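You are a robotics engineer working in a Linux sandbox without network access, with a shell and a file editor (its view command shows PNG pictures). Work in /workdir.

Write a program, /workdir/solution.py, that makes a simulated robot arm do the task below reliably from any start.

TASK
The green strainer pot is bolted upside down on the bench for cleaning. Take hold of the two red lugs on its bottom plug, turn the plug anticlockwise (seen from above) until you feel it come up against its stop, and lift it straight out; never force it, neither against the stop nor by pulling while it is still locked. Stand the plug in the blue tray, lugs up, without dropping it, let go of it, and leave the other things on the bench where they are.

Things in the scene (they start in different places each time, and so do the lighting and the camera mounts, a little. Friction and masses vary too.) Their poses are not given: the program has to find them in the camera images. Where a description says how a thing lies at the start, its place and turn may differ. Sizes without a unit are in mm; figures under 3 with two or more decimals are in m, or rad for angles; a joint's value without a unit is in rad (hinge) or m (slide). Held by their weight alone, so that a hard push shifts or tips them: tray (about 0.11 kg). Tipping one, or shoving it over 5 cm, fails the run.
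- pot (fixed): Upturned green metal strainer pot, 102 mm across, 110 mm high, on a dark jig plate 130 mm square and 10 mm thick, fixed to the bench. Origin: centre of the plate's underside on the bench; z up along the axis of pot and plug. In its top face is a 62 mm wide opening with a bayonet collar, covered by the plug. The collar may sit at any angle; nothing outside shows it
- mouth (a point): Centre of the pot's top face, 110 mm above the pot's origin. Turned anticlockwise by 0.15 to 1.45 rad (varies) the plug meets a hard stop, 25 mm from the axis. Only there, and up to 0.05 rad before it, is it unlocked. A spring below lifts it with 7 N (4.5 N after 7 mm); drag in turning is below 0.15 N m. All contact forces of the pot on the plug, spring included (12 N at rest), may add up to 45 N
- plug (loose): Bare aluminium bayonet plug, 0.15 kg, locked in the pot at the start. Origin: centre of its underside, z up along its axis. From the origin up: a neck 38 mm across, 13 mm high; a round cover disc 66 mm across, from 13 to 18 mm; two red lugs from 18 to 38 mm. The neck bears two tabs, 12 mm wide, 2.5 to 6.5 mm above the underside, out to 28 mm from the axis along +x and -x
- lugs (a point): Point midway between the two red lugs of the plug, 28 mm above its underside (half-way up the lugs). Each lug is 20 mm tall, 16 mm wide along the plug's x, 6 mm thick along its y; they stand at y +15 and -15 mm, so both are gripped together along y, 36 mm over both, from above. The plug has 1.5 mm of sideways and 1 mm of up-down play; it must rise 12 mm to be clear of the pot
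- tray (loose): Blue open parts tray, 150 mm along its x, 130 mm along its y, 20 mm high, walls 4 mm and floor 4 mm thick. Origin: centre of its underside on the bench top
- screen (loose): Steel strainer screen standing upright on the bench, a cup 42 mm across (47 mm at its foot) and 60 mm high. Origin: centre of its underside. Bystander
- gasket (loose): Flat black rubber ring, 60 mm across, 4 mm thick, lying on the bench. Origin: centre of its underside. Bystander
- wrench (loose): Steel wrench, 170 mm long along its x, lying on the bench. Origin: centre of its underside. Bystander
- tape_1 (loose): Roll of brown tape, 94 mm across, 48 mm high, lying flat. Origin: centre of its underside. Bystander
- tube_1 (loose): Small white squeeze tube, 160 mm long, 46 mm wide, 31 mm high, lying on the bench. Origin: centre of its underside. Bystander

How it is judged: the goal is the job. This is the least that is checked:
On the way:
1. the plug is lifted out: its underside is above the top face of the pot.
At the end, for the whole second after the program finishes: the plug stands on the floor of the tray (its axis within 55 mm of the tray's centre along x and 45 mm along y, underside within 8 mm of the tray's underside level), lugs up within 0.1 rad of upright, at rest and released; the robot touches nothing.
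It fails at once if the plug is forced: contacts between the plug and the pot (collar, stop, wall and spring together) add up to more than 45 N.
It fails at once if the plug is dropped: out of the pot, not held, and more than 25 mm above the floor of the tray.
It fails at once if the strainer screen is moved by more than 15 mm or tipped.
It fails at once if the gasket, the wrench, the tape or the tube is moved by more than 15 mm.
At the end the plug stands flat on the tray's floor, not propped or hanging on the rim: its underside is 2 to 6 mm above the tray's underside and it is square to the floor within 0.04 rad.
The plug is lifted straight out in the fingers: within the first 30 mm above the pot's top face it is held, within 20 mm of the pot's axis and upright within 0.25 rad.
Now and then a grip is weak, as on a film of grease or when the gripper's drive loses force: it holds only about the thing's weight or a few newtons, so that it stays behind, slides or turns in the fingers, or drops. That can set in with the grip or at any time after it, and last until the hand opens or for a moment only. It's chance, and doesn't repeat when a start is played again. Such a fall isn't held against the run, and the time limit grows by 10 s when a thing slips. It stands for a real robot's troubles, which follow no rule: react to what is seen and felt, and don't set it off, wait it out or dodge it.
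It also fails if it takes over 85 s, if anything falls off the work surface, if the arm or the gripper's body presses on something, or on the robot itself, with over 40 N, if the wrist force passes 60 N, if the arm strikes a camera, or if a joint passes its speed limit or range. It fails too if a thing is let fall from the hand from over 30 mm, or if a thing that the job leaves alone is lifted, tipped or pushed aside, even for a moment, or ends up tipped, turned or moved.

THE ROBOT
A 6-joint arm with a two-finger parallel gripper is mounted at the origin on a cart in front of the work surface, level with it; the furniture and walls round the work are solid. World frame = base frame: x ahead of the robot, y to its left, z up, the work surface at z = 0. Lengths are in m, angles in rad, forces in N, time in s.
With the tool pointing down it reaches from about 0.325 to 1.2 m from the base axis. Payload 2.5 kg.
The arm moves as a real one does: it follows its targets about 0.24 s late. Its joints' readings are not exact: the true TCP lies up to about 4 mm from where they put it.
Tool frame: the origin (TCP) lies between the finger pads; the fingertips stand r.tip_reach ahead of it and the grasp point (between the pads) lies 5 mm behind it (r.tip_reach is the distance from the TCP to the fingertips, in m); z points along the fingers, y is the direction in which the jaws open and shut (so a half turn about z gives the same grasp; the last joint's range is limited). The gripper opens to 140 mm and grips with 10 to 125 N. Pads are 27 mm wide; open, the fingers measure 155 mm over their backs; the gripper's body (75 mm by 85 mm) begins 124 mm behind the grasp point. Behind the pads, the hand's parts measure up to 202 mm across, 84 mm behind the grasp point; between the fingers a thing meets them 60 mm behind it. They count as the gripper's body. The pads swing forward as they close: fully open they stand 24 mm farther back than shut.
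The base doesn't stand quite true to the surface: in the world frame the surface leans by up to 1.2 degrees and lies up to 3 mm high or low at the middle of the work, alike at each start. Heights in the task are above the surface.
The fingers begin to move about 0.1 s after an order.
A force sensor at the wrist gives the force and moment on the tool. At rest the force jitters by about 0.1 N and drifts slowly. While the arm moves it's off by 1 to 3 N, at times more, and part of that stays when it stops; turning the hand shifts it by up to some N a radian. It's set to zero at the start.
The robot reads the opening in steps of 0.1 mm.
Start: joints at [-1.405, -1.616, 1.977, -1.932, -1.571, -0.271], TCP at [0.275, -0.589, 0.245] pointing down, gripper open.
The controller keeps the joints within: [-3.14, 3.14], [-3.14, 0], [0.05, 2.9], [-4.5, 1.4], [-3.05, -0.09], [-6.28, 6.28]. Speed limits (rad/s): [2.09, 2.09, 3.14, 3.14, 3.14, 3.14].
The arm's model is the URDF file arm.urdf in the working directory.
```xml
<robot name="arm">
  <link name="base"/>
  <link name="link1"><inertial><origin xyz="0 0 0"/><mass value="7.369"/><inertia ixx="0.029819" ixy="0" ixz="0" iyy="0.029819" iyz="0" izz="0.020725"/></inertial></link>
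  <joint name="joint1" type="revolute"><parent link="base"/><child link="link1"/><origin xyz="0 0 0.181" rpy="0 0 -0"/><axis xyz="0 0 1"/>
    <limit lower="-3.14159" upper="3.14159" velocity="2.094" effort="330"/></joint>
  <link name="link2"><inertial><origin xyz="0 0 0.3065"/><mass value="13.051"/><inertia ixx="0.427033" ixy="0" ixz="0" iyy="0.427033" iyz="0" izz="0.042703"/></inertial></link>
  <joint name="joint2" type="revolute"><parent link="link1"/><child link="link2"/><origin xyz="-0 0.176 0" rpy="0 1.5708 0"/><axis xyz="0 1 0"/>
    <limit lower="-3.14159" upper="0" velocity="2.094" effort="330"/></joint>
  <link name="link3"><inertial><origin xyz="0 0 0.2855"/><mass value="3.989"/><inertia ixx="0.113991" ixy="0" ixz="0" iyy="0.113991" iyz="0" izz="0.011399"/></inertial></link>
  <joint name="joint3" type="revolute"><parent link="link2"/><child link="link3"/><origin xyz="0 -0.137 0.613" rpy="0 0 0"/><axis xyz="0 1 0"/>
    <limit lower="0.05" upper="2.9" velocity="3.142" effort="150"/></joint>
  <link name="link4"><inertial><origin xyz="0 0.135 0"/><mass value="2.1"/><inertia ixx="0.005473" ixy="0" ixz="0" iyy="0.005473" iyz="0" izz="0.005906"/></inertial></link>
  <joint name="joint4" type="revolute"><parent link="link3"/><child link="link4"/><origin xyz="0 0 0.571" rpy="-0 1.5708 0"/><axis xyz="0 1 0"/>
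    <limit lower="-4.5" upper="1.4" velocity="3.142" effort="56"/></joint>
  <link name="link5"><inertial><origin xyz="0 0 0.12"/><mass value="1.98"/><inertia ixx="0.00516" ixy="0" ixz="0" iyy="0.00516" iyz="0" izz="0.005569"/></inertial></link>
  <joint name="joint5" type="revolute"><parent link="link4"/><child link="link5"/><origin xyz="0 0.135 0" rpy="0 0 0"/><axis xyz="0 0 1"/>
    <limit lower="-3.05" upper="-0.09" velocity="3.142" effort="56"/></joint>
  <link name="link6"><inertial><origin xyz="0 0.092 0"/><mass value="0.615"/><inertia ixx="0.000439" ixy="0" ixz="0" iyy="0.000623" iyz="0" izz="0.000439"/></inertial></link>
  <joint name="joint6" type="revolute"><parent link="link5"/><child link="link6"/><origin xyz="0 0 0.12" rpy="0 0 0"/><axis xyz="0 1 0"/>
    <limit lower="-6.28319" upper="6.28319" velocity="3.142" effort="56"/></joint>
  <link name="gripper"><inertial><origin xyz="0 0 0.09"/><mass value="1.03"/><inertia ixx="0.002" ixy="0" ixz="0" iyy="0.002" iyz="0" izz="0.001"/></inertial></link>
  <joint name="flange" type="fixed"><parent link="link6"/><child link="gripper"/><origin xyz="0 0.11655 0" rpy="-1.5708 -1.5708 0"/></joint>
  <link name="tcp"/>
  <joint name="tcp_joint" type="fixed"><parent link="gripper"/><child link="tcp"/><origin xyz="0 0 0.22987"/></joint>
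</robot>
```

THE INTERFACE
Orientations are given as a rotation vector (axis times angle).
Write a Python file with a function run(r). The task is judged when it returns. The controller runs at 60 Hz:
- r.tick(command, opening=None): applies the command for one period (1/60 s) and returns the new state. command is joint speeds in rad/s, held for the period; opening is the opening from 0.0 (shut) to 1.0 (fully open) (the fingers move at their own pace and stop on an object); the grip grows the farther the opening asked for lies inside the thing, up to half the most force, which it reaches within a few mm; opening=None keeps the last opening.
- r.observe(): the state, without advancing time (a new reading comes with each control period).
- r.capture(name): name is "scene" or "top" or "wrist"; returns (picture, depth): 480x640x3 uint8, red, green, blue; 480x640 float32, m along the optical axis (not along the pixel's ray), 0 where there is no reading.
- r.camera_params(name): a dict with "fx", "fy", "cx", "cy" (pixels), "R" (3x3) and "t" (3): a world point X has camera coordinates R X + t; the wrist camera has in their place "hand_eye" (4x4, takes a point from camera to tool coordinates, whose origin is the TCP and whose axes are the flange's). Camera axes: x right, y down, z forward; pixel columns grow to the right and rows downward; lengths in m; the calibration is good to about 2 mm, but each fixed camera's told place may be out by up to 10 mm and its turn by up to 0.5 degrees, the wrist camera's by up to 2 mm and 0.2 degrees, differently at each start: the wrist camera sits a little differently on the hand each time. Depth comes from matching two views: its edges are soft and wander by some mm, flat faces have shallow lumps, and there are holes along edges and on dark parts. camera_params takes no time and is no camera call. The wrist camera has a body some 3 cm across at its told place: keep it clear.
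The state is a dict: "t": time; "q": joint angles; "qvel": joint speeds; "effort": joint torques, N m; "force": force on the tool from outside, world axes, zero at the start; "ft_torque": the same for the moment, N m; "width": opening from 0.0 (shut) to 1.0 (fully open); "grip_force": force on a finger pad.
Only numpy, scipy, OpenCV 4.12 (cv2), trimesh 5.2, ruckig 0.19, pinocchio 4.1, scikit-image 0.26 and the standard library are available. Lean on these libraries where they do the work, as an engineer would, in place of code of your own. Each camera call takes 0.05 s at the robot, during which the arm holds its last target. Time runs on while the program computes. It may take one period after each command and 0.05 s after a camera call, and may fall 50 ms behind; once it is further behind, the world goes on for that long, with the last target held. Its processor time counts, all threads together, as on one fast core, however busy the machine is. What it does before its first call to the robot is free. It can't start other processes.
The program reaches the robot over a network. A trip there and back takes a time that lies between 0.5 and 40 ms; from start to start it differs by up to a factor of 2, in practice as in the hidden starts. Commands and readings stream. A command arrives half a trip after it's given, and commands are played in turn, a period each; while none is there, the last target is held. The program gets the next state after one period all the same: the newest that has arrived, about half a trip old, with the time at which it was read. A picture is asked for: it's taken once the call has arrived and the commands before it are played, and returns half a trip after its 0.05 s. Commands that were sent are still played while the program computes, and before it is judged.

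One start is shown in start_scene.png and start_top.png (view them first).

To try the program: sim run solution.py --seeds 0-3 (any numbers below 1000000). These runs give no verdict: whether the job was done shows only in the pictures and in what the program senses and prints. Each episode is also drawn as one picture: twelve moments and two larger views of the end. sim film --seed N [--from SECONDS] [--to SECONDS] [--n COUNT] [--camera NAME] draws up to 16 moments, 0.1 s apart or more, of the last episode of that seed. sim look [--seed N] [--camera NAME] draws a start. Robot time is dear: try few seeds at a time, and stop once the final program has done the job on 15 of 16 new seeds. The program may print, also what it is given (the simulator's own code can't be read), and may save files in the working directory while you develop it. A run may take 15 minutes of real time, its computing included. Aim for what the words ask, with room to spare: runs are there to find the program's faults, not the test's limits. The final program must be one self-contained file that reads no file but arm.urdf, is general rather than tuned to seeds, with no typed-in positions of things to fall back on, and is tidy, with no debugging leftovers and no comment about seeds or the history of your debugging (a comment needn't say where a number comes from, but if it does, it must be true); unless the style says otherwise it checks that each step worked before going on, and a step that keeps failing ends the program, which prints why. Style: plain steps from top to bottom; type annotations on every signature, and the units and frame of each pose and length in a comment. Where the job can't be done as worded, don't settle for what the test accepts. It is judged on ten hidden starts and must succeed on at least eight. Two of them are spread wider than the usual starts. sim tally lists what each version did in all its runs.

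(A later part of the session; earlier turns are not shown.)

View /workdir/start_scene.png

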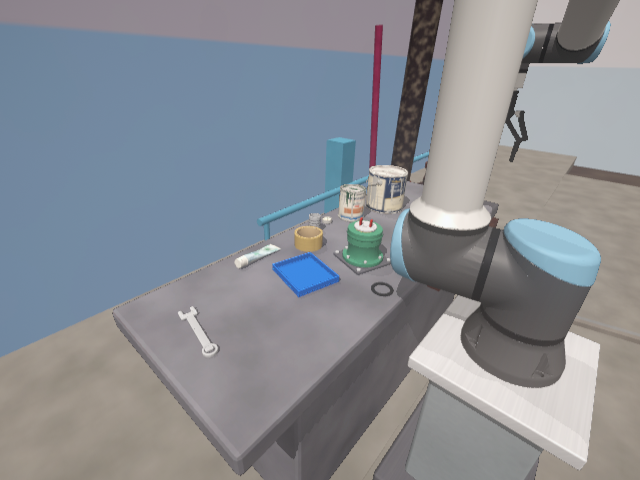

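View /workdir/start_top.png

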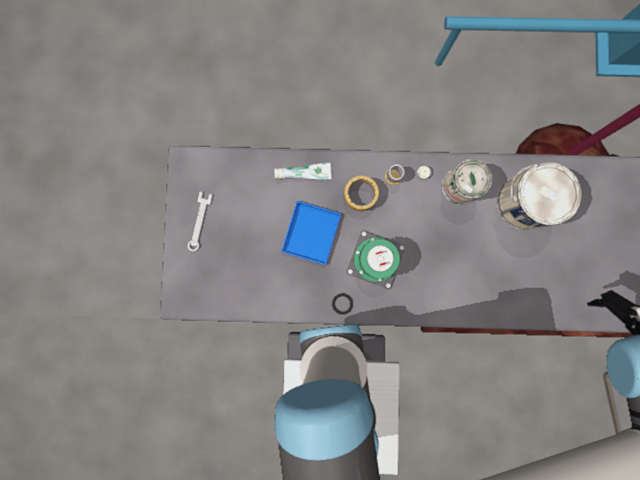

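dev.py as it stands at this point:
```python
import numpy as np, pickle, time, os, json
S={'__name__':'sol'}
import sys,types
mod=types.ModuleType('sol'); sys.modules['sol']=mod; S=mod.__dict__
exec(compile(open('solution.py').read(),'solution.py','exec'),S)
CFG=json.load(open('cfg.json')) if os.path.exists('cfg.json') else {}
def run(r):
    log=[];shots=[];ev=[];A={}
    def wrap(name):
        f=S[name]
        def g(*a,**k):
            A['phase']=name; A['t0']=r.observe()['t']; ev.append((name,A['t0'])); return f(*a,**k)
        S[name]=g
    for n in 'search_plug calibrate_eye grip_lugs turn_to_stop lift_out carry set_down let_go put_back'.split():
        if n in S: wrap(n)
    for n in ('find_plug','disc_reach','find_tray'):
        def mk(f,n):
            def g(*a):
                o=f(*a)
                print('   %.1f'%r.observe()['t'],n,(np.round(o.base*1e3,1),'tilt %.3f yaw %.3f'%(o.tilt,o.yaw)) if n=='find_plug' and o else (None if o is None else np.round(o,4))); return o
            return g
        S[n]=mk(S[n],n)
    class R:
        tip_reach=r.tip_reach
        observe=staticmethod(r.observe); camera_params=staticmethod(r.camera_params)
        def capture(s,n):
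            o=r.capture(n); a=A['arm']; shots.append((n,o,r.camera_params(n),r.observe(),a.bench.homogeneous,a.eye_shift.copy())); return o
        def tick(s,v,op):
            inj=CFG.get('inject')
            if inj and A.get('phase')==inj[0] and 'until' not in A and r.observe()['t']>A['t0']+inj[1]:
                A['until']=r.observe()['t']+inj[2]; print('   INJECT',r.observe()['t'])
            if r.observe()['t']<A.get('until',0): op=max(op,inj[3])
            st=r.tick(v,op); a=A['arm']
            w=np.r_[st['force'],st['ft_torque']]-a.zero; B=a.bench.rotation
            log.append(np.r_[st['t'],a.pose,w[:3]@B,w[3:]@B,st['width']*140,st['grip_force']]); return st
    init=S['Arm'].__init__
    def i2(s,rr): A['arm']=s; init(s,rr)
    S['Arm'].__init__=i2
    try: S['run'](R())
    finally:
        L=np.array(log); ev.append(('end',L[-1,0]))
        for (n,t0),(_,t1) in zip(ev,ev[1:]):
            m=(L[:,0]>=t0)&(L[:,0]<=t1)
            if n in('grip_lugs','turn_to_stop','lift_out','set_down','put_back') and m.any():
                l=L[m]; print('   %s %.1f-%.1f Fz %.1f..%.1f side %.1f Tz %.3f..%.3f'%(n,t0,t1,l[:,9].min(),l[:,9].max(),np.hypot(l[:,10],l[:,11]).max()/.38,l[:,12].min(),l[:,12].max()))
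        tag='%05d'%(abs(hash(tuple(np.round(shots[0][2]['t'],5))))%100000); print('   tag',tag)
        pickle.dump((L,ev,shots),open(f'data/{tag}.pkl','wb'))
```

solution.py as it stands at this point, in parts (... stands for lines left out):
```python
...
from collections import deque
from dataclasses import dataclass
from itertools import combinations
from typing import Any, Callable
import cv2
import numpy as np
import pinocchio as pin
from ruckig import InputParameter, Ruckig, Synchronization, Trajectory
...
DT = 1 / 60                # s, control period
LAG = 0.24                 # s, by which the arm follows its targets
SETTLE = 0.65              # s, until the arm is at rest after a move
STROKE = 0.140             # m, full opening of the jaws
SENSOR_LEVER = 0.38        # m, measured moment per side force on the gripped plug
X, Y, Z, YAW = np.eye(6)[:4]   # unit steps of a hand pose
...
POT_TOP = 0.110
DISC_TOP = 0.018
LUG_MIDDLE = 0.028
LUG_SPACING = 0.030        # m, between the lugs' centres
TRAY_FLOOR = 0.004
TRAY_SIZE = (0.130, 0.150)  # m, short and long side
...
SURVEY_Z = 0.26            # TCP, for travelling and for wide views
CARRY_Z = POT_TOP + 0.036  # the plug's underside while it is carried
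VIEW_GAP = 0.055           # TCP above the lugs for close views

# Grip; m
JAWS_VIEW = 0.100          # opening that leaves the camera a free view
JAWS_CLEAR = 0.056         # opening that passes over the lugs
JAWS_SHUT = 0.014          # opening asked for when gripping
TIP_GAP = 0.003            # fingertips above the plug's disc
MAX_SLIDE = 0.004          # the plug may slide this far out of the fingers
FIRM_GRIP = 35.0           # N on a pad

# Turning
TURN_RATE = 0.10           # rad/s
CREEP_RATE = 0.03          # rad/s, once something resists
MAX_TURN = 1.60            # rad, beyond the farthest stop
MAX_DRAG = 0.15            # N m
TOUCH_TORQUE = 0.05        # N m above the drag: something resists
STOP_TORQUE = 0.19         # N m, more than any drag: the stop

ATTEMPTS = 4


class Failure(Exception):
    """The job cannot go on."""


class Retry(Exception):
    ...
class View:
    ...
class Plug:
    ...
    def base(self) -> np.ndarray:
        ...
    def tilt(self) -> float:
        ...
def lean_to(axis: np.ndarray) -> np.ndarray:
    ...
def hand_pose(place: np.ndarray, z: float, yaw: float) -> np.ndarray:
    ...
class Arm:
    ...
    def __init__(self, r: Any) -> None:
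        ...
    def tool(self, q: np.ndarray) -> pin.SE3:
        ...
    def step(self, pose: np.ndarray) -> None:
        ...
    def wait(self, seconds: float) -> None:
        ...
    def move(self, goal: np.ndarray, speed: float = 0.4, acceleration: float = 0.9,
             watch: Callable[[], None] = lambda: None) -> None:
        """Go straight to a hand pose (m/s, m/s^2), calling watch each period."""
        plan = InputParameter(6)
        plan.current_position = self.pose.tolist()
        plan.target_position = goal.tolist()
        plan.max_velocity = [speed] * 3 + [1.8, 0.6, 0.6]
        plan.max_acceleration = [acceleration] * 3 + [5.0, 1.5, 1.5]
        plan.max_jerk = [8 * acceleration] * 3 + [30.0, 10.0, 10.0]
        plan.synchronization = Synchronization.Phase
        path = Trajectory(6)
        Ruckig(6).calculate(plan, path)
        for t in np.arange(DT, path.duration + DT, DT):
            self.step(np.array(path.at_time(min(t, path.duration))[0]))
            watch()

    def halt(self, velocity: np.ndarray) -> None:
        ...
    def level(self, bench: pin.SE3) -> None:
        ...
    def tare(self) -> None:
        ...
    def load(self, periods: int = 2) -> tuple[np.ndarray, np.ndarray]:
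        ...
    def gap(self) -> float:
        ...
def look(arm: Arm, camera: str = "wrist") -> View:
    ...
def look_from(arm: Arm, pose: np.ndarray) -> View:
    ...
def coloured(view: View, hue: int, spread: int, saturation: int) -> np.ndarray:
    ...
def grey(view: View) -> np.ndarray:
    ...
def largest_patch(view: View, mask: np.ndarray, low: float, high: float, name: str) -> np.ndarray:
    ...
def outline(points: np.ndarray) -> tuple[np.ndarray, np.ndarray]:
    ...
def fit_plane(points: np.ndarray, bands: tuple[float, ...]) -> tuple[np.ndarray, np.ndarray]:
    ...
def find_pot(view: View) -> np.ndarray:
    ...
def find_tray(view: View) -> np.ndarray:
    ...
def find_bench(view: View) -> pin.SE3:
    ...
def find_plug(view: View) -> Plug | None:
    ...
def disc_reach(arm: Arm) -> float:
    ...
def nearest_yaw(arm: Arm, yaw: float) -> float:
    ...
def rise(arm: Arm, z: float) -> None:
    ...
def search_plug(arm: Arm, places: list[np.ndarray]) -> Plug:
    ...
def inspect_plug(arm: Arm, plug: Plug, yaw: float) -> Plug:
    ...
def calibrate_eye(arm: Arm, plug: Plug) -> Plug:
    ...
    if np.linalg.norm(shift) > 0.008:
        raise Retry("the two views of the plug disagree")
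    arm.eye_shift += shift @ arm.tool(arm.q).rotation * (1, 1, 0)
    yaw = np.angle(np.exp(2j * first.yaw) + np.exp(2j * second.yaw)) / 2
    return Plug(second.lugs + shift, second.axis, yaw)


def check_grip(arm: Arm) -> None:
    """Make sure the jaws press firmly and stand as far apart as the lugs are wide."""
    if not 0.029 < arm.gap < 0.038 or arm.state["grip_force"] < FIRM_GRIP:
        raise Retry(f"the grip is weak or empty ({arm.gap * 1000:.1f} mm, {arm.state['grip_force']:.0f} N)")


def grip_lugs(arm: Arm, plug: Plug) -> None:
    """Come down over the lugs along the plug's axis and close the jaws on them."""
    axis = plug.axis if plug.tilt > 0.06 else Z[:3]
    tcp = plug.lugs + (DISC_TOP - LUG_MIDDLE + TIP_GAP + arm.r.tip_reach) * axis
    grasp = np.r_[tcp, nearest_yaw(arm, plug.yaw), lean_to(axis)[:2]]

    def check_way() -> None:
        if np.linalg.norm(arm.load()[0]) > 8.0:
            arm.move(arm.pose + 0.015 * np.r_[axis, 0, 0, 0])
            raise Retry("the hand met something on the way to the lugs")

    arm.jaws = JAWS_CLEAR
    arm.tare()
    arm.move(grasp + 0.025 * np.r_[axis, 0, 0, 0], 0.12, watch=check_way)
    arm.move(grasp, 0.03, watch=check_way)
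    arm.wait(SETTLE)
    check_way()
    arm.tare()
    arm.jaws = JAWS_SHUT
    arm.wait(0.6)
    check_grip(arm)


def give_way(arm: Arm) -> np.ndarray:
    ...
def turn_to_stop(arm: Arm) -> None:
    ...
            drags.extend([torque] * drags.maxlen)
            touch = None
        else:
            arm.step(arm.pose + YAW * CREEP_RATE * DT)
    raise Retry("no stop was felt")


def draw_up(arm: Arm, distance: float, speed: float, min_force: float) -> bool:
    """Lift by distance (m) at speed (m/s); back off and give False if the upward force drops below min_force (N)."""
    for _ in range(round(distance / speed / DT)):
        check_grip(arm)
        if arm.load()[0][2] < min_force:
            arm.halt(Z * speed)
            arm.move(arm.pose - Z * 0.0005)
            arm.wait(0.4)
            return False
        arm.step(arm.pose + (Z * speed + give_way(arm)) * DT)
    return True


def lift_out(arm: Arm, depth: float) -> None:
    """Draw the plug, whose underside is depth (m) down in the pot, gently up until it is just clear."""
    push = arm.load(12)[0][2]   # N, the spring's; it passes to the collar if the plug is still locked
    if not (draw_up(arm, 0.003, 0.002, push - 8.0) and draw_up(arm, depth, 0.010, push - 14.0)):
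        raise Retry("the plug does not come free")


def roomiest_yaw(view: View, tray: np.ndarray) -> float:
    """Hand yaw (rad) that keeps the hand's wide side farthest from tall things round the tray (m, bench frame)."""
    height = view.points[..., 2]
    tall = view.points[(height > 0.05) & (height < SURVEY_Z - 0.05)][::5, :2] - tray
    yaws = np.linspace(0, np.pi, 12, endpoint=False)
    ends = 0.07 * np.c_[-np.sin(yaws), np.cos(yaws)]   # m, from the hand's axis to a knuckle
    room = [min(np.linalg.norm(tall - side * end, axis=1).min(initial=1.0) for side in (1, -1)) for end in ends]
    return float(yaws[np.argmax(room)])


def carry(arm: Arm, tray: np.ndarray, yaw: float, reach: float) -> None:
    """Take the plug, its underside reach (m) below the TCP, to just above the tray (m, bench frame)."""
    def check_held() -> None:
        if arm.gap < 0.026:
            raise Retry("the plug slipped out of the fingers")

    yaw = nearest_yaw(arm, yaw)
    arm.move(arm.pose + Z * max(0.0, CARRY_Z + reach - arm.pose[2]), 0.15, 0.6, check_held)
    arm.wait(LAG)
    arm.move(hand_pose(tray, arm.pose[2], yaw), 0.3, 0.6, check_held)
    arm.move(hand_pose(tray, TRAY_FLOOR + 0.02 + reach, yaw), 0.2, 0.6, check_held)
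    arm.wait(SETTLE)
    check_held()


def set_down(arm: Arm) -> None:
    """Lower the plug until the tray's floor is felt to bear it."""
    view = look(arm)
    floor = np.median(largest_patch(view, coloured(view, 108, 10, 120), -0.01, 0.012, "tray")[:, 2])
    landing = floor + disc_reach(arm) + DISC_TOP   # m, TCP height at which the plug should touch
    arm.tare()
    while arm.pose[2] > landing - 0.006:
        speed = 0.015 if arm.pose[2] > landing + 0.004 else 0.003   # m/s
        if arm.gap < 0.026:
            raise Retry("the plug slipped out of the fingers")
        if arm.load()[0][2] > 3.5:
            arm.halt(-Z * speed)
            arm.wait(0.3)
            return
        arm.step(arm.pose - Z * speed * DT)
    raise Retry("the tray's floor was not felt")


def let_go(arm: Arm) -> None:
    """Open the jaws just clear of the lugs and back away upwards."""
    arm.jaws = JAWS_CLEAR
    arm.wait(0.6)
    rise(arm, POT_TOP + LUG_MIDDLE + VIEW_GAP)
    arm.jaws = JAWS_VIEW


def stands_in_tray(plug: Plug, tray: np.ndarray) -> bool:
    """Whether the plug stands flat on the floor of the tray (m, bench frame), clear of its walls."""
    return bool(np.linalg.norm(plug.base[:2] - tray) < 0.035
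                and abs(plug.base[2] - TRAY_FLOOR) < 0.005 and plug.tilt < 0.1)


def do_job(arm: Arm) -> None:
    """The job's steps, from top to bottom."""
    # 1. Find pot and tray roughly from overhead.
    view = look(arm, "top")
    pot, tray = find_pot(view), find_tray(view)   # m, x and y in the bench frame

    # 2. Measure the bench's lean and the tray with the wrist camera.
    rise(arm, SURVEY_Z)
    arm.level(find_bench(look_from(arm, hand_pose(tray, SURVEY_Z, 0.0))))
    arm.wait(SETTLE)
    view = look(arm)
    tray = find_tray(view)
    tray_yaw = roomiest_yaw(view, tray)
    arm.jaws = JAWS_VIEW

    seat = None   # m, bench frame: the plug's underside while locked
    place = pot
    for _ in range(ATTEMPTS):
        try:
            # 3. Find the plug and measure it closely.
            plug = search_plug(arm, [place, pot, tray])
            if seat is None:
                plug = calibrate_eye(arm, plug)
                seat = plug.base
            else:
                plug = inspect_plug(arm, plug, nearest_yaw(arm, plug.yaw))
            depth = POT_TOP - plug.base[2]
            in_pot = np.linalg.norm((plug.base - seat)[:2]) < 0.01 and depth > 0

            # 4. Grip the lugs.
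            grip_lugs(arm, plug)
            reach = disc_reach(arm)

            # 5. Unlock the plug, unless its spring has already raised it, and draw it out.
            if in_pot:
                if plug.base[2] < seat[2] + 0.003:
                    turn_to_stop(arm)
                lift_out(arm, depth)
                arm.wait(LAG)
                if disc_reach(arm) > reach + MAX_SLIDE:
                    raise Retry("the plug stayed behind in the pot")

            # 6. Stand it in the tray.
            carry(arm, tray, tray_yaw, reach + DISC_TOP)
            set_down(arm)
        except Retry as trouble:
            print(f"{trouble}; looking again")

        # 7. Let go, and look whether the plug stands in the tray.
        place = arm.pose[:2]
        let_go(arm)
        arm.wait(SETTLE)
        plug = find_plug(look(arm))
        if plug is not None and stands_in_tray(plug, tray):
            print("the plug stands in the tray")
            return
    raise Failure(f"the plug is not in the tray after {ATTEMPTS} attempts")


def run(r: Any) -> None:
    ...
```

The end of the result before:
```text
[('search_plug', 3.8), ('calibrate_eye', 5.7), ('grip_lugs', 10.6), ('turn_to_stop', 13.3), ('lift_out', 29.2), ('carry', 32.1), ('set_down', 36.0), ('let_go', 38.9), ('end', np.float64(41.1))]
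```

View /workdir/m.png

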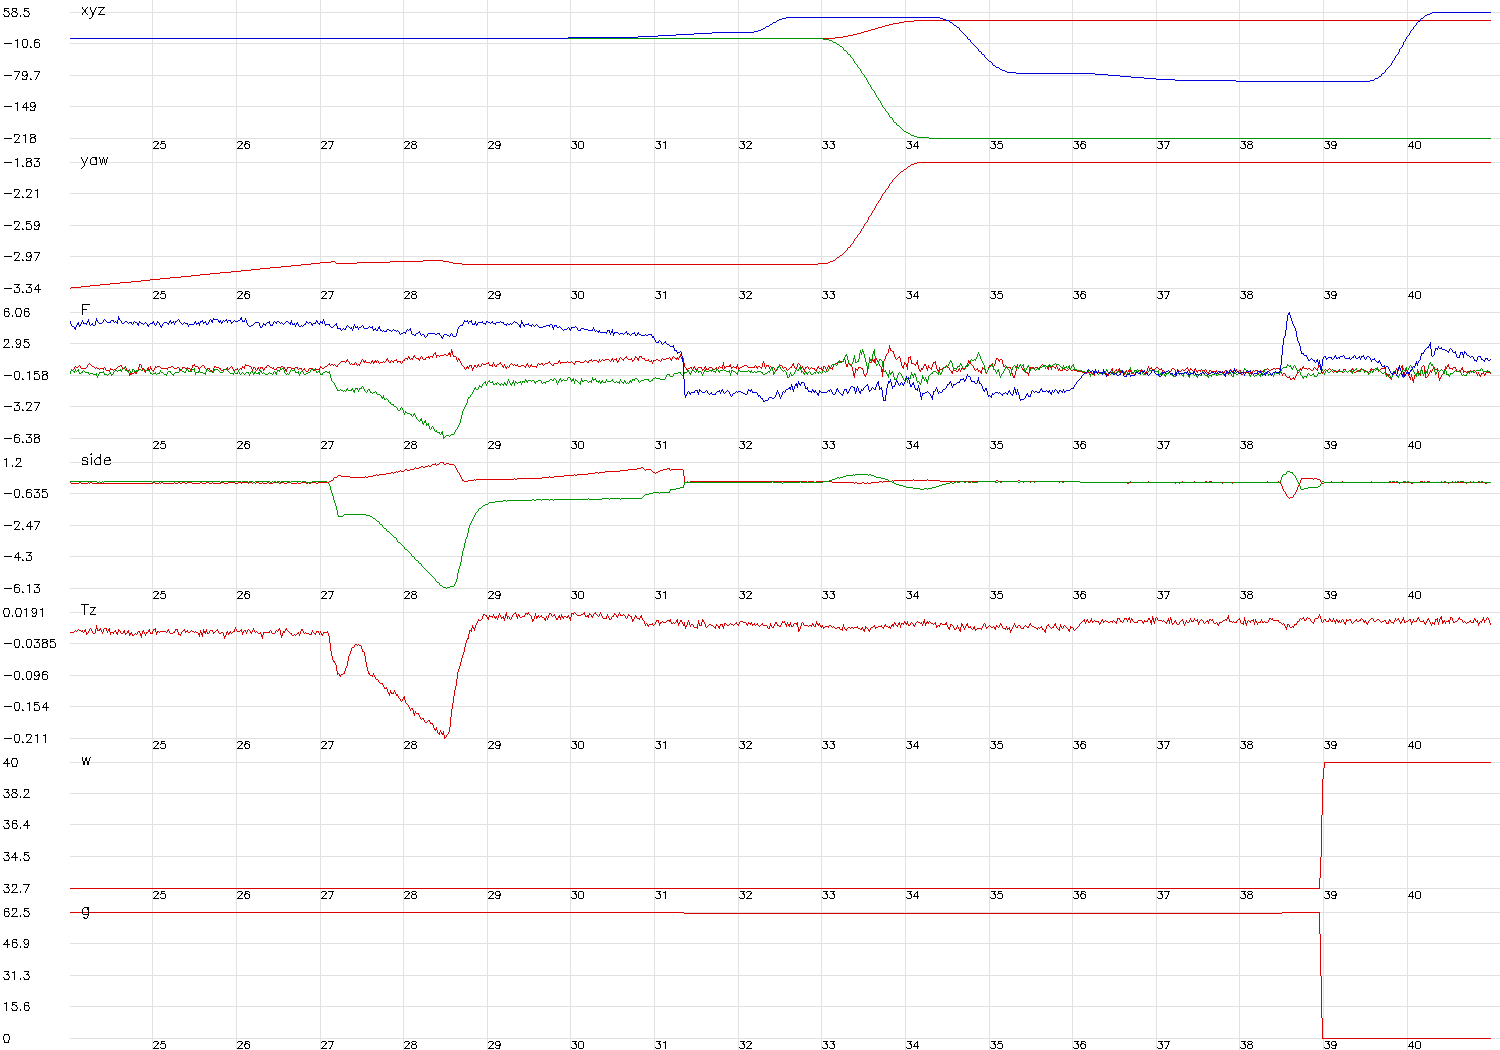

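```bash
cd /workdir; python - <<'E'
s=open('solution.py').read()
a=s.index('def draw_up'); b=s.index('def roomiest_yaw')
s=s[:a]+'''def draw_up(arm: Arm, distance: float, speed: float, min_force: float) -> None:
    """Lift by distance (m) at speed (m/s), as long as the upward force on the hand exceeds min_force (N)."""
    for _ in range(round(distance / speed / DT)):
        if arm.load()[0][2] < min_force:
            arm.halt(Z * speed)
            raise Retry("the plug does not come free")
        check_grip(arm)
        arm.step(arm.pose + (Z * speed + give_way(arm)) * DT)


def put_back(arm: Arm, z: float) -> None:
    """Lower the hand until the pot bears the plug again, at most to TCP height z (m, bench frame)."""
    speed = 0.008   # m/s
    while arm.pose[2] > z and arm.gap > EMPTY_GAP:
        if arm.load()[0][2] > 2.0:
            arm.halt(-Z * speed)
            break
        arm.step(arm.pose + (give_way(arm) - Z * speed) * DT)
    arm.wait(LAG)


def lift_out(arm: Arm, depth: float, reach: float) -> None:
    """Draw the plug gently up until it is just clear of the pot.

    Its underside starts depth (m) below the pot's top face, its disc reach (m) ahead of the TCP.
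    """
    start = arm.pose[2]
    push = arm.load(12)[0][2]   # N, the spring's; it passes to the collar if the plug is still locked
    try:
        draw_up(arm, 0.003, 0.002, push - 8.0)
        draw_up(arm, depth, 0.010, push - 14.0)
        arm.wait(LAG)
        check_grip(arm)
        if disc_reach(arm) > reach + MAX_SLIDE:
            raise Retry("the plug slid in the fingers")
    except Retry:
        put_back(arm, start)
        raise


'''+s[b:]
s=s.replace('''    def check_held() -> None:
        if arm.gap < 0.026:
            raise Retry("the plug slipped out of the fingers")

    yaw = nearest_yaw(arm, yaw)
    arm.move(arm.pose + Z * max(0.0, CARRY_Z + reach - arm.pose[2]), 0.15, 0.6, check_held)
    arm.wait(LAG)
    arm.move(hand_pose(tray, arm.pose[2], yaw), 0.3, 0.6, check_held)
    arm.move(hand_pose(tray, TRAY_FLOOR + 0.02 + reach, yaw), 0.2, 0.6, check_held)
    arm.wait(SETTLE)
    check_held()
''','''    yaw = nearest_yaw(arm, yaw)
    arm.move(arm.pose + Z * max(0.0, CARRY_Z + reach - arm.pose[2]), 0.15, 0.6, check_held)
    arm.wait(LAG)
    arm.move(hand_pose(tray, arm.pose[2], yaw), 0.3, 0.6, check_held)
    arm.move(hand_pose(tray, TRAY_FLOOR + 0.02 + reach, yaw), 0.2, 0.6, check_held)
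    arm.wait(SETTLE)
    check_held(arm)
''')
s=s.replace('''        if arm.gap < 0.026:
            raise Retry("the plug slipped out of the fingers")
''','''        check_held(arm)
''')
s=s.replace('''def check_grip(arm''','''def check_held(arm: Arm) -> None:
    """Make sure the lugs are still between the jaws."""
    if arm.gap < EMPTY_GAP:
        raise Retry("the plug slipped out of the fingers")


def check_way(arm: Arm) -> None:
    """Make sure the open hand meets nothing on its way down; back off if it does."""
    if np.linalg.norm(arm.load()[0]) > 8.0:
        arm.move(arm.pose + Z * 0.015)
        raise Retry("the hand met something on the way to the lugs")


def check_grip(arm''')
s=s.replace('''
    def check_way() -> None:
        if np.linalg.norm(arm.load()[0]) > 8.0:
            arm.move(arm.pose + 0.015 * np.r_[axis, 0, 0, 0])
            raise Retry("the hand met something on the way to the lugs")

''','').replace('    check_way()\n','    check_way(arm)\n')
s=s.replace('watch: Callable[[], None] = lambda: None','watch: Callable[["Arm"], None] | None = None').replace('            watch()\n','            if watch is not None:\n                watch(self)\n')
s=s.replace('TIP_GAP =','EMPTY_GAP = 0.026          # the jaws close further than this only when empty\nTIP_GAP =',1)
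a=s.index('    # 2. Measure'); b=s.index('            if seat is None')
s=s[:a]+'''    # 2. Measure the bench's height and lean with the wrist camera.
    rise(arm, SURVEY_Z)
    arm.level(find_bench(look_from(arm, hand_pose(tray, SURVEY_Z, 0.0))))
    arm.jaws = JAWS_VIEW

    seat = None   # m, bench frame: the plug's underside while locked
    place = pot   # m, bench frame: where the plug was last
    for _ in range(ATTEMPTS):
        # 3. Measure the tray, which a fallen plug may have shifted, and find the plug.
        rise(arm, SURVEY_Z)
        view = look_from(arm, hand_pose(tray, SURVEY_Z, arm.pose[3]))
        tray = find_tray(view)
        tray_yaw = roomiest_yaw(view, tray)
        plug = search_plug(arm, [place, pot, tray])
        try:
            # 4. Measure the plug closely.
'''+s[b:]
s=s.replace('''                lift_out(arm, depth)
                arm.wait(LAG)
                if disc_reach(arm) > reach + MAX_SLIDE:
                    raise Retry("the plug stayed behind in the pot")
''','''                lift_out(arm, depth, reach)
''')
s=s.replace('# 7. Let','# 8. Let').replace('# 6. Stand','# 7. Stand').replace('# 5. Unlock','# 6. Unlock').replace('# 4. Grip','# 5. Grip')
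open('solution.py','w').write(s)
E
sim run dev.py --seeds 4-9 | grep -v -e find_tray -e drawn
```

```text
seed 4: ran (36.74 s)
  peaks (forces smoothed over 0.04 s; joint_speed as a share of its limit): {'wrist_N': 8.12, 'joint_speed': 0.68}
  printed:
       5.8 find_plug (array([480.8,  87.8,  99.8]), 'tilt 0.013 yaw -1.066')
       7.6 find_plug (array([482.2,  87.9, 100.1]), 'tilt 0.005 yaw -1.075')
       10.6 find_plug (array([481.5,  84.7, 100.1]), 'tilt 0.003 yaw -1.071')
       13.3 disc_reach 0.0171
    felt the stop after 0.80 rad
       26.3 disc_reach 0.017
       30.5 disc_reach 0.0172
       35.4 find_plug (array([ 538.6, -159.8,    4.8]), 'tilt 0.015 yaw 1.298')
    the plug stands in the tray
       grip_lugs 10.6-13.3 Fz -0.6..5.5 side 1.7 Tz -0.008..0.010
       turn_to_stop 13.3-23.6 Fz 4.3..5.6 side 6.5 Tz -0.209..0.013
       lift_out 23.6-26.3 Fz -2.2..5.4 side 1.1 Tz -0.008..0.019
       set_down 30.4-33.2 Fz -1.5..5.9 side 1.2 Tz -0.010..0.011
       tag 83724
seed 5: ran (53.97 s)
  peaks (forces smoothed over 0.04 s; joint_speed as a share of its limit): {'wrist_N': 6.35, 'joint_speed': 0.57}
  printed:
       6.7 find_plug (array([ 452. , -226.7,   98.5]), 'tilt 0.010 yaw -0.901')
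       8.5 find_plug (array([ 451.2, -227.3,   98.4]), 'tilt 0.009 yaw -0.902')
       11.4 find_plug (array([ 449.8, -226.7,   98.4]), 'tilt 0.007 yaw -0.893')
    the grip is weak or empty (34.7 mm, 24 N); looking again
       16.1 find_plug (array([ 451.2, -227. ,   98.6]), 'tilt 0.009 yaw -0.893')
       21.1 find_plug (array([ 450.8, -227.4,   98.6]), 'tilt 0.020 yaw -0.911')
       22.6 find_plug (array([ 451. , -227. ,   98.4]), 'tilt 0.005 yaw -0.893')
       25.3 disc_reach 0.0175
    felt the stop after 1.24 rad
       43.0 disc_reach 0.0174
       47.5 disc_reach 0.0176
       52.7 find_plug (array([446.4, 125.8,   4.2]), 'tilt 0.005 yaw 0.779')
    the plug stands in the tray
       grip_lugs 11.4-14.1 Fz -0.6..5.4 side 1.7 Tz -0.016..0.031
       grip_lugs 22.6-25.3 Fz -1.0..5.6 side 1.7 Tz -0.017..0.009
       turn_to_stop 25.3-40.1 Fz 3.3..5.8 side 5.0 Tz -0.206..0.010
       lift_out 40.1-43.0 Fz -2.3..5.2 side 1.5 Tz -0.024..0.010
       set_down 47.4-50.4 Fz -1.4..6.9 side 1.9 Tz -0.021..0.011
       tag 36521
seed 6: ran (42.8 s)
  peaks (forces smoothed over 0.04 s; joint_speed as a share of its limit): {'wrist_N': 9.35, 'joint_speed': 0.63}
  printed:
       5.8 find_plug (array([448.7, 124. ,  99. ]), 'tilt 0.012 yaw -0.831')
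       7.5 find_plug (array([449.2, 124.5,  98.9]), 'tilt 0.006 yaw -0.808')
       10.5 find_plug (array([450.8, 121.4,  99.1]), 'tilt 0.010 yaw -0.825')
    the grip is weak or empty (35.1 mm, 16 N); looking again
       15.2 find_plug (array([450.3, 123. ,  99. ]), 'tilt 0.008 yaw -0.823')
       19.7 find_plug (array([450.5, 122.8,  99. ]), 'tilt 0.016 yaw -0.822')
       21.2 find_plug (array([450.6, 122.9,  98.9]), 'tilt 0.008 yaw -0.819')
       23.9 disc_reach 0.0172
    felt the stop after 0.31 rad
       32.2 disc_reach 0.0171
       36.4 disc_reach 0.0173
       41.5 find_plug (array([ 511.6, -132.7,    4.4]), 'tilt 0.016 yaw 0.785')
    the plug stands in the tray
       grip_lugs 10.5-13.2 Fz -0.5..5.1 side 1.6 Tz -0.028..0.009
       grip_lugs 21.2-23.9 Fz -0.6..5.6 side 1.6 Tz -0.008..0.018
       turn_to_stop 23.9-29.4 Fz 4.3..6.4 side 6.9 Tz -0.213..0.016
       lift_out 29.4-32.2 Fz -2.7..5.0 side 1.4 Tz -0.003..0.023
       set_down 36.3-39.2 Fz -1.9..6.2 side 1.3 Tz -0.019..0.020
       tag 81050
seed 7: ran (38.06 s)
  peaks (forces smoothed over 0.04 s; joint_speed as a share of its limit): {'wrist_N': 7.76, 'joint_speed': 0.57}
  printed:
       6.5 find_plug (array([ 482.6, -125.9,   98.3]), 'tilt 0.006 yaw -1.041')
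       8.4 find_plug (array([ 483.8, -125.6,   98.2]), 'tilt 0.013 yaw -1.038')
       11.4 find_plug (array([ 483. , -128.2,   98.2]), 'tilt 0.010 yaw -1.057')
       14.1 disc_reach 0.0174
    felt the stop after 0.80 rad
       27.4 disc_reach 0.0173
       31.6 disc_reach 0.0175
       36.8 find_plug (array([423.6, 146.4,   4. ]), 'tilt 0.006 yaw 1.332')
    the plug stands in the tray
       grip_lugs 11.4-14.1 Fz -0.9..5.7 side 1.6 Tz -0.008..0.009
       turn_to_stop 14.1-24.4 Fz 3.5..5.8 side 6.4 Tz -0.201..0.014
       lift_out 24.4-27.4 Fz -2.0..5.4 side 1.3 Tz -0.011..0.023
       set_down 31.5-34.5 Fz -1.3..6.2 side 1.2 Tz -0.012..0.009
       tag 17601
seed 8: ran (38.24 s)
  peaks (forces smoothed over 0.04 s; joint_speed as a share of its limit): {'wrist_N': 8.58, 'joint_speed': 0.57}
  printed:
       6.1 find_plug (array([467.5, 208.3, 100.1]), 'tilt 0.007 yaw -0.707')
       7.7 find_plug (array([469. , 209.4, 100.1]), 'tilt 0.017 yaw -0.706')
       10.7 find_plug (array([469.3, 204.8, 100.2]), 'tilt 0.005 yaw -0.708')
       13.4 disc_reach 0.0175
    felt the stop after 0.86 rad
       27.2 disc_reach 0.0173
       31.8 disc_reach 0.0175
       36.9 find_plug (array([ 423.1, -194.9,    4.2]), 'tilt 0.005 yaw -1.555')
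    the plug stands in the tray
       grip_lugs 10.7-13.4 Fz -0.7..5.8 side 1.4 Tz -0.013..0.008
       turn_to_stop 13.4-24.4 Fz 4.1..5.8 side 7.1 Tz -0.208..0.002
       lift_out 24.4-27.2 Fz -1.8..5.4 side 1.1 Tz -0.011..0.013
       set_down 31.7-34.7 Fz -1.3..6.0 side 1.1 Tz -0.011..0.017
       tag 84179
seed 9: ran (35.94 s)
  peaks (forces smoothed over 0.04 s; joint_speed as a share of its limit): {'wrist_N': 7.1, 'joint_speed': 0.57}
  printed:
       6.0 find_plug (array([ 530.2, -128.5,   98.4]), 'tilt 0.015 yaw -0.579')
       7.6 find_plug (array([ 529.2, -127.6,   98.8]), 'tilt 0.005 yaw -0.587')
       10.6 find_plug (array([ 532.5, -130. ,   98.8]), 'tilt 0.002 yaw -0.589')
       13.3 disc_reach 0.0174
    felt the stop after 0.71 rad
       25.8 disc_reach 0.0173
       29.6 disc_reach 0.0174
       34.6 find_plug (array([438. ,  34.1,   4.7]), 'tilt 0.003 yaw 1.418')
    the plug stands in the tray
       grip_lugs 10.6-13.3 Fz -0.6..5.4 side 1.8 Tz -0.013..0.008
       turn_to_stop 13.3-22.9 Fz 2.7..5.3 side 6.1 Tz -0.205..0.021
       lift_out 22.9-25.8 Fz -2.5..4.9 side 1.3 Tz -0.009..0.021
       set_down 29.5-32.4 Fz -1.7..7.2 side 2.3 Tz -0.011..0.014
       tag 21006
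6 run
```

```bash
cd /workdir; python - <<'E'
import pickle,numpy as np
np.set_printoptions(precision=2,suppress=True,linewidth=160)
for tag,t in(('36521',13.5),('81050',12.6)):
    L,ev,sh=pickle.load(open(f'data/{tag}.pkl','rb')); print(L[(L[:,0]>t)&(L[:,0]<t+.8)][::3][:,[0,9,13,14]].T)
s=open('solution.py').read()
a=s.index('    seat = None'); b=s.index('            # 5. Grip')
s=s[:a]+'''    plug = None   # as last seen
    seat = None   # m, bench frame: the plug's underside while locked
    place = pot   # m, bench frame: where the hand last had the plug
    for _ in range(ATTEMPTS):
        # 3. At first, and after a fall, measure the tray and find the plug.
        if plug is None or not sits_in_pot(plug, pot):
            rise(arm, SURVEY_Z)
            view = look_from(arm, hand_pose(tray, SURVEY_Z, arm.pose[3]))
            tray = find_tray(view)
            tray_yaw = roomiest_yaw(view, tray)
            plug = search_plug(arm, [place, pot, tray])
        try:
            # 4. Measure the plug closely.
            if seat is None:
                plug = calibrate_eye(arm, plug)
                seat, pot = plug.base[2], plug.base[:2]
            else:
                plug = inspect_plug(arm, plug, nearest_yaw(arm, plug.yaw))

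'''+s[b:]
s=s.replace("# m, bench frame: the plug's underside while locked","# m, bench frame: height of the plug's underside while locked")
s=s.replace('if in_pot:','if sits_in_pot(plug, pot):').replace('seat[2] + 0.003','seat + 0.003').replace('lift_out(arm, depth, reach)','lift_out(arm, POT_TOP - plug.base[2], reach)')
s=s.replace('def stands_in_tray','''def sits_in_pot(plug: Plug, pot: np.ndarray) -> bool:
    """Whether the plug's neck is down in the opening of the pot (m, bench frame)."""
    return bool(np.linalg.norm(plug.base[:2] - pot) < 0.015 and POT_TOP - 0.02 < plug.base[2] < POT_TOP)


def stands_in_tray''')
s=s.replace('FIRM_GRIP = 35.0           # N on a pad','FIRM_GRIP = 45.0           # N on a pad; a sound grip gives about 62 N').replace('ATTEMPTS = 4','ATTEMPTS = 5')
open('solution.py','w').write(s)
E
echo '{"inject":["lift_out",2.3,0.3,0.3]}' > cfg.json; sim run dev.py --seeds 3 | grep -v -e find_tray
echo '{"inject":["carry",1.75,0.3,0.3]}' > cfg.json; sim run dev.py --seeds 3,9 | grep -v -e find_tray
```

```text
[[13.51 13.56 13.61 13.66 13.71 13.76 13.81 13.86 13.91 13.96 14.01 14.06 14.11 14.16 14.21 14.26]
 [ 0.01 -0.01 -0.09 -0.04 -0.23  5.41  5.12  4.73  5.2   5.14  0.01  0.55  1.15  1.16  1.52 -0.34]
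 [55.99 55.99 55.99 53.73 42.03 32.59 32.59 32.59 32.59 32.59 34.18 34.58 34.71 34.71 34.71 36.97]
 [ 0.    0.    0.    0.    0.   62.51 62.4  62.4  62.4  62.88 33.73 25.65 24.09 23.85 23.82  0.  ]]
[[12.61 12.66 12.71 12.76 12.81 12.86 12.91 12.96 13.01 13.06 13.11 13.16 13.21 13.26 13.31 13.36]
 [ 0.24  0.02  0.1  -0.07 -0.21  4.99  4.82  4.97  4.74  4.68 -0.41  0.47  0.79  0.67  1.07 -0.21]
 [55.99 55.99 55.99 50.01 37.77 32.45 32.45 32.45 32.45 32.45 34.98 35.11 35.11 35.11 35.11 41.1 ]
 [ 0.    0.    0.    0.    0.   62.62 62.64 62.65 62.98 63.   19.45 16.11 15.54 15.46 15.45  0.  ]]
seed 3: ran (43.04 s)
  peaks (forces smoothed over 0.04 s; joint_speed as a share of its limit): {'wrist_N': 7.49, 'joint_speed': 0.57}
  printed:
       7.2 find_plug (array([ 516.8, -181.3,   99.8]), 'tilt 0.011 yaw -0.766')
       8.8 find_plug (array([ 517.6, -181.2,   99.7]), 'tilt 0.016 yaw -0.757')
       11.8 find_plug (array([ 517.5, -183.5,   99.7]), 'tilt 0.007 yaw -0.765')
       14.6 disc_reach 0.0173
    felt the stop after 0.41 rad
       INJECT 23.425
    the grip is weak or empty (35.0 mm, 22 N); looking again
       26.0 find_plug (array([ 517.7, -182.5,  106.2]), 'tilt 0.011 yaw -0.364')
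       27.0 find_plug (array([ 518. , -182.3,  106.2]), 'tilt 0.005 yaw -0.367')
       29.8 disc_reach 0.0173
       31.9 disc_reach 0.0172
       36.7 disc_reach 0.0174
       41.7 find_plug (array([500.9, 242.5,   4.2]), 'tilt 0.012 yaw -1.564')
    the plug stands in the tray
       grip_lugs 11.8-14.6 Fz -0.5..5.4 side 1.6 Tz -0.013..0.009
       turn_to_stop 14.6-21.1 Fz 3.3..5.4 side 6.5 Tz -0.208..0.023
       lift_out 21.1-23.5 Fz -2.3..5.1 side 1.3 Tz -0.004..0.029
       put_back 23.5-24.1 Fz -2.1..2.7 side 1.0 Tz -0.009..0.010
       grip_lugs 27.0-29.8 Fz -1.2..2.8 side 1.0 Tz -0.009..0.012
       lift_out 29.8-31.9 Fz -2.4..2.7 side 0.9 Tz -0.011..0.007
       set_down 36.6-39.5 Fz -1.5..6.0 side 1.1 Tz -0.013..0.009
       tag 62473
seed 3 drawn, picture: /workdir/pics/film_15_3.png
1 run
seed 3: ran (47.77 s)
  peaks (forces smoothed over 0.04 s; joint_speed as a share of its limit): {'wrist_N': 12.63, 'joint_speed': 0.57}
  printed:
       7.2 find_plug (array([ 516.8, -181.3,   99.8]), 'tilt 0.011 yaw -0.766')
       8.8 find_plug (array([ 517.6, -181.2,   99.7]), 'tilt 0.016 yaw -0.757')
       11.8 find_plug (array([ 517.5, -183.5,   99.7]), 'tilt 0.007 yaw -0.765')
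       14.6 disc_reach 0.0173
    felt the stop after 0.41 rad
       23.9 disc_reach 0.0172
       INJECT 25.6917
    the plug slipped out of the fingers; looking again
       27.9 find_plug (array([474.4,   4.3,   0.6]), 'tilt 0.004 yaw -0.594')
       31.6 find_plug (array([474.4,   3.9,   0.9]), 'tilt 0.010 yaw -0.599')
       33.2 find_plug (array([473.9,   4.2,   0.8]), 'tilt 0.017 yaw -0.594')
       36.6 disc_reach 0.0175
       41.4 disc_reach 0.0175
       46.5 find_plug (array([504.4, 238.6,   4.4]), 'tilt 0.015 yaw 0.259')
    the plug stands in the tray
       grip_lugs 11.8-14.6 Fz -0.5..5.4 side 1.6 Tz -0.013..0.009
       turn_to_stop 14.6-21.1 Fz 3.3..5.4 side 6.5 Tz -0.208..0.023
       lift_out 21.1-23.9 Fz -2.3..5.1 side 1.3 Tz -0.008..0.029
       grip_lugs 33.2-36.6 Fz -1.0..39.6 side 9.6 Tz -0.016..0.010
       set_down 41.3-44.2 Fz -1.9..6.1 side 1.4 Tz -0.008..0.014
       tag 62473
seed 9: ran (47.82 s)
  peaks (forces smoothed over 0.04 s; joint_speed as a share of its limit): {'wrist_N': 14.92, 'joint_speed': 0.57}
  printed:
       6.0 find_plug (array([ 530.2, -128.5,   98.4]), 'tilt 0.015 yaw -0.579')
       7.6 find_plug (array([ 529.2, -127.6,   98.8]), 'tilt 0.005 yaw -0.587')
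       10.6 find_plug (array([ 532.5, -130. ,   98.8]), 'tilt 0.002 yaw -0.589')
       13.3 disc_reach 0.0174
    felt the stop after 0.71 rad
       25.8 disc_reach 0.0173
       INJECT 27.525
    the plug slipped out of the fingers; looking again
       29.7 find_plug None
       31.8 find_plug (array([435.7,  24.1,   4.5]), 'tilt 0.016 yaw 1.139')
       33.4 find_plug (array([436. ,  25.2,   4.5]), 'tilt 0.010 yaw 1.140')
       36.7 disc_reach 0.017
       41.4 disc_reach 0.0172
       46.5 find_plug (array([440.7,  34.3,   4.6]), 'tilt 0.009 yaw -0.286')
    the plug stands in the tray
       grip_lugs 10.6-13.3 Fz -0.6..5.4 side 1.8 Tz -0.013..0.008
       turn_to_stop 13.3-22.9 Fz 2.7..5.3 side 6.1 Tz -0.205..0.021
       lift_out 22.9-25.8 Fz -2.5..4.9 side 1.3 Tz -0.009..0.021
       grip_lugs 33.4-36.7 Fz -1.3..41.4 side 8.6 Tz -0.007..0.019
       set_down 41.3-44.2 Fz -2.0..7.3 side 1.9 Tz -0.022..0.008
       tag 21006
seed 3 drawn, picture: /workdir/pics/film_17_3.png
seed 9 drawn, picture: /workdir/pics/film_17_9.png
2 run
```

```bash
cd /workdir; python - <<'E'
import pickle,numpy as np
np.set_printoptions(precision=2,suppress=True,linewidth=200)
L,ev,sh=pickle.load(open(f'data/62473.pkl','rb')); print(L[(L[:,0]>36.1)&(L[:,0]<36.55)][:,[0,9,13,14]].T)
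E
```

View /workdir/pics/film_17_9.png

```text
[[36.11 36.12 36.14 36.16 36.17 36.19 36.21 36.23 36.24 36.26 36.27 36.29 36.31 36.33 36.34 36.36 36.38 36.39 36.41 36.42 36.44 36.46 36.48 36.49 36.51 36.52 36.54]
 [-0.34 -0.01 39.61  4.4   4.58  6.31  6.24  6.13  6.24  6.52  6.6   6.56  6.23  6.38  6.49  6.45  6.54  6.51  6.52  6.63  6.52  6.51  6.58  6.6   6.42  6.5   6.5 ]
 [42.03 37.77 34.18 32.59 32.59 32.59 32.59 32.59 32.59 32.59 32.59 32.59 32.59 32.59 32.59 32.59 32.59 32.59 32.59 32.59 32.59 32.59 32.59 32.59 32.59 32.59 32.59]
 [ 0.    0.   32.58 61.31 61.76 61.75 61.77 61.78 61.78 61.78 61.78 61.78 61.78 61.78 61.78 61.78 61.78 61.78 61.78 61.78 61.78 61.78 61.78 61.78 61.78 61.78 61.78]]
```

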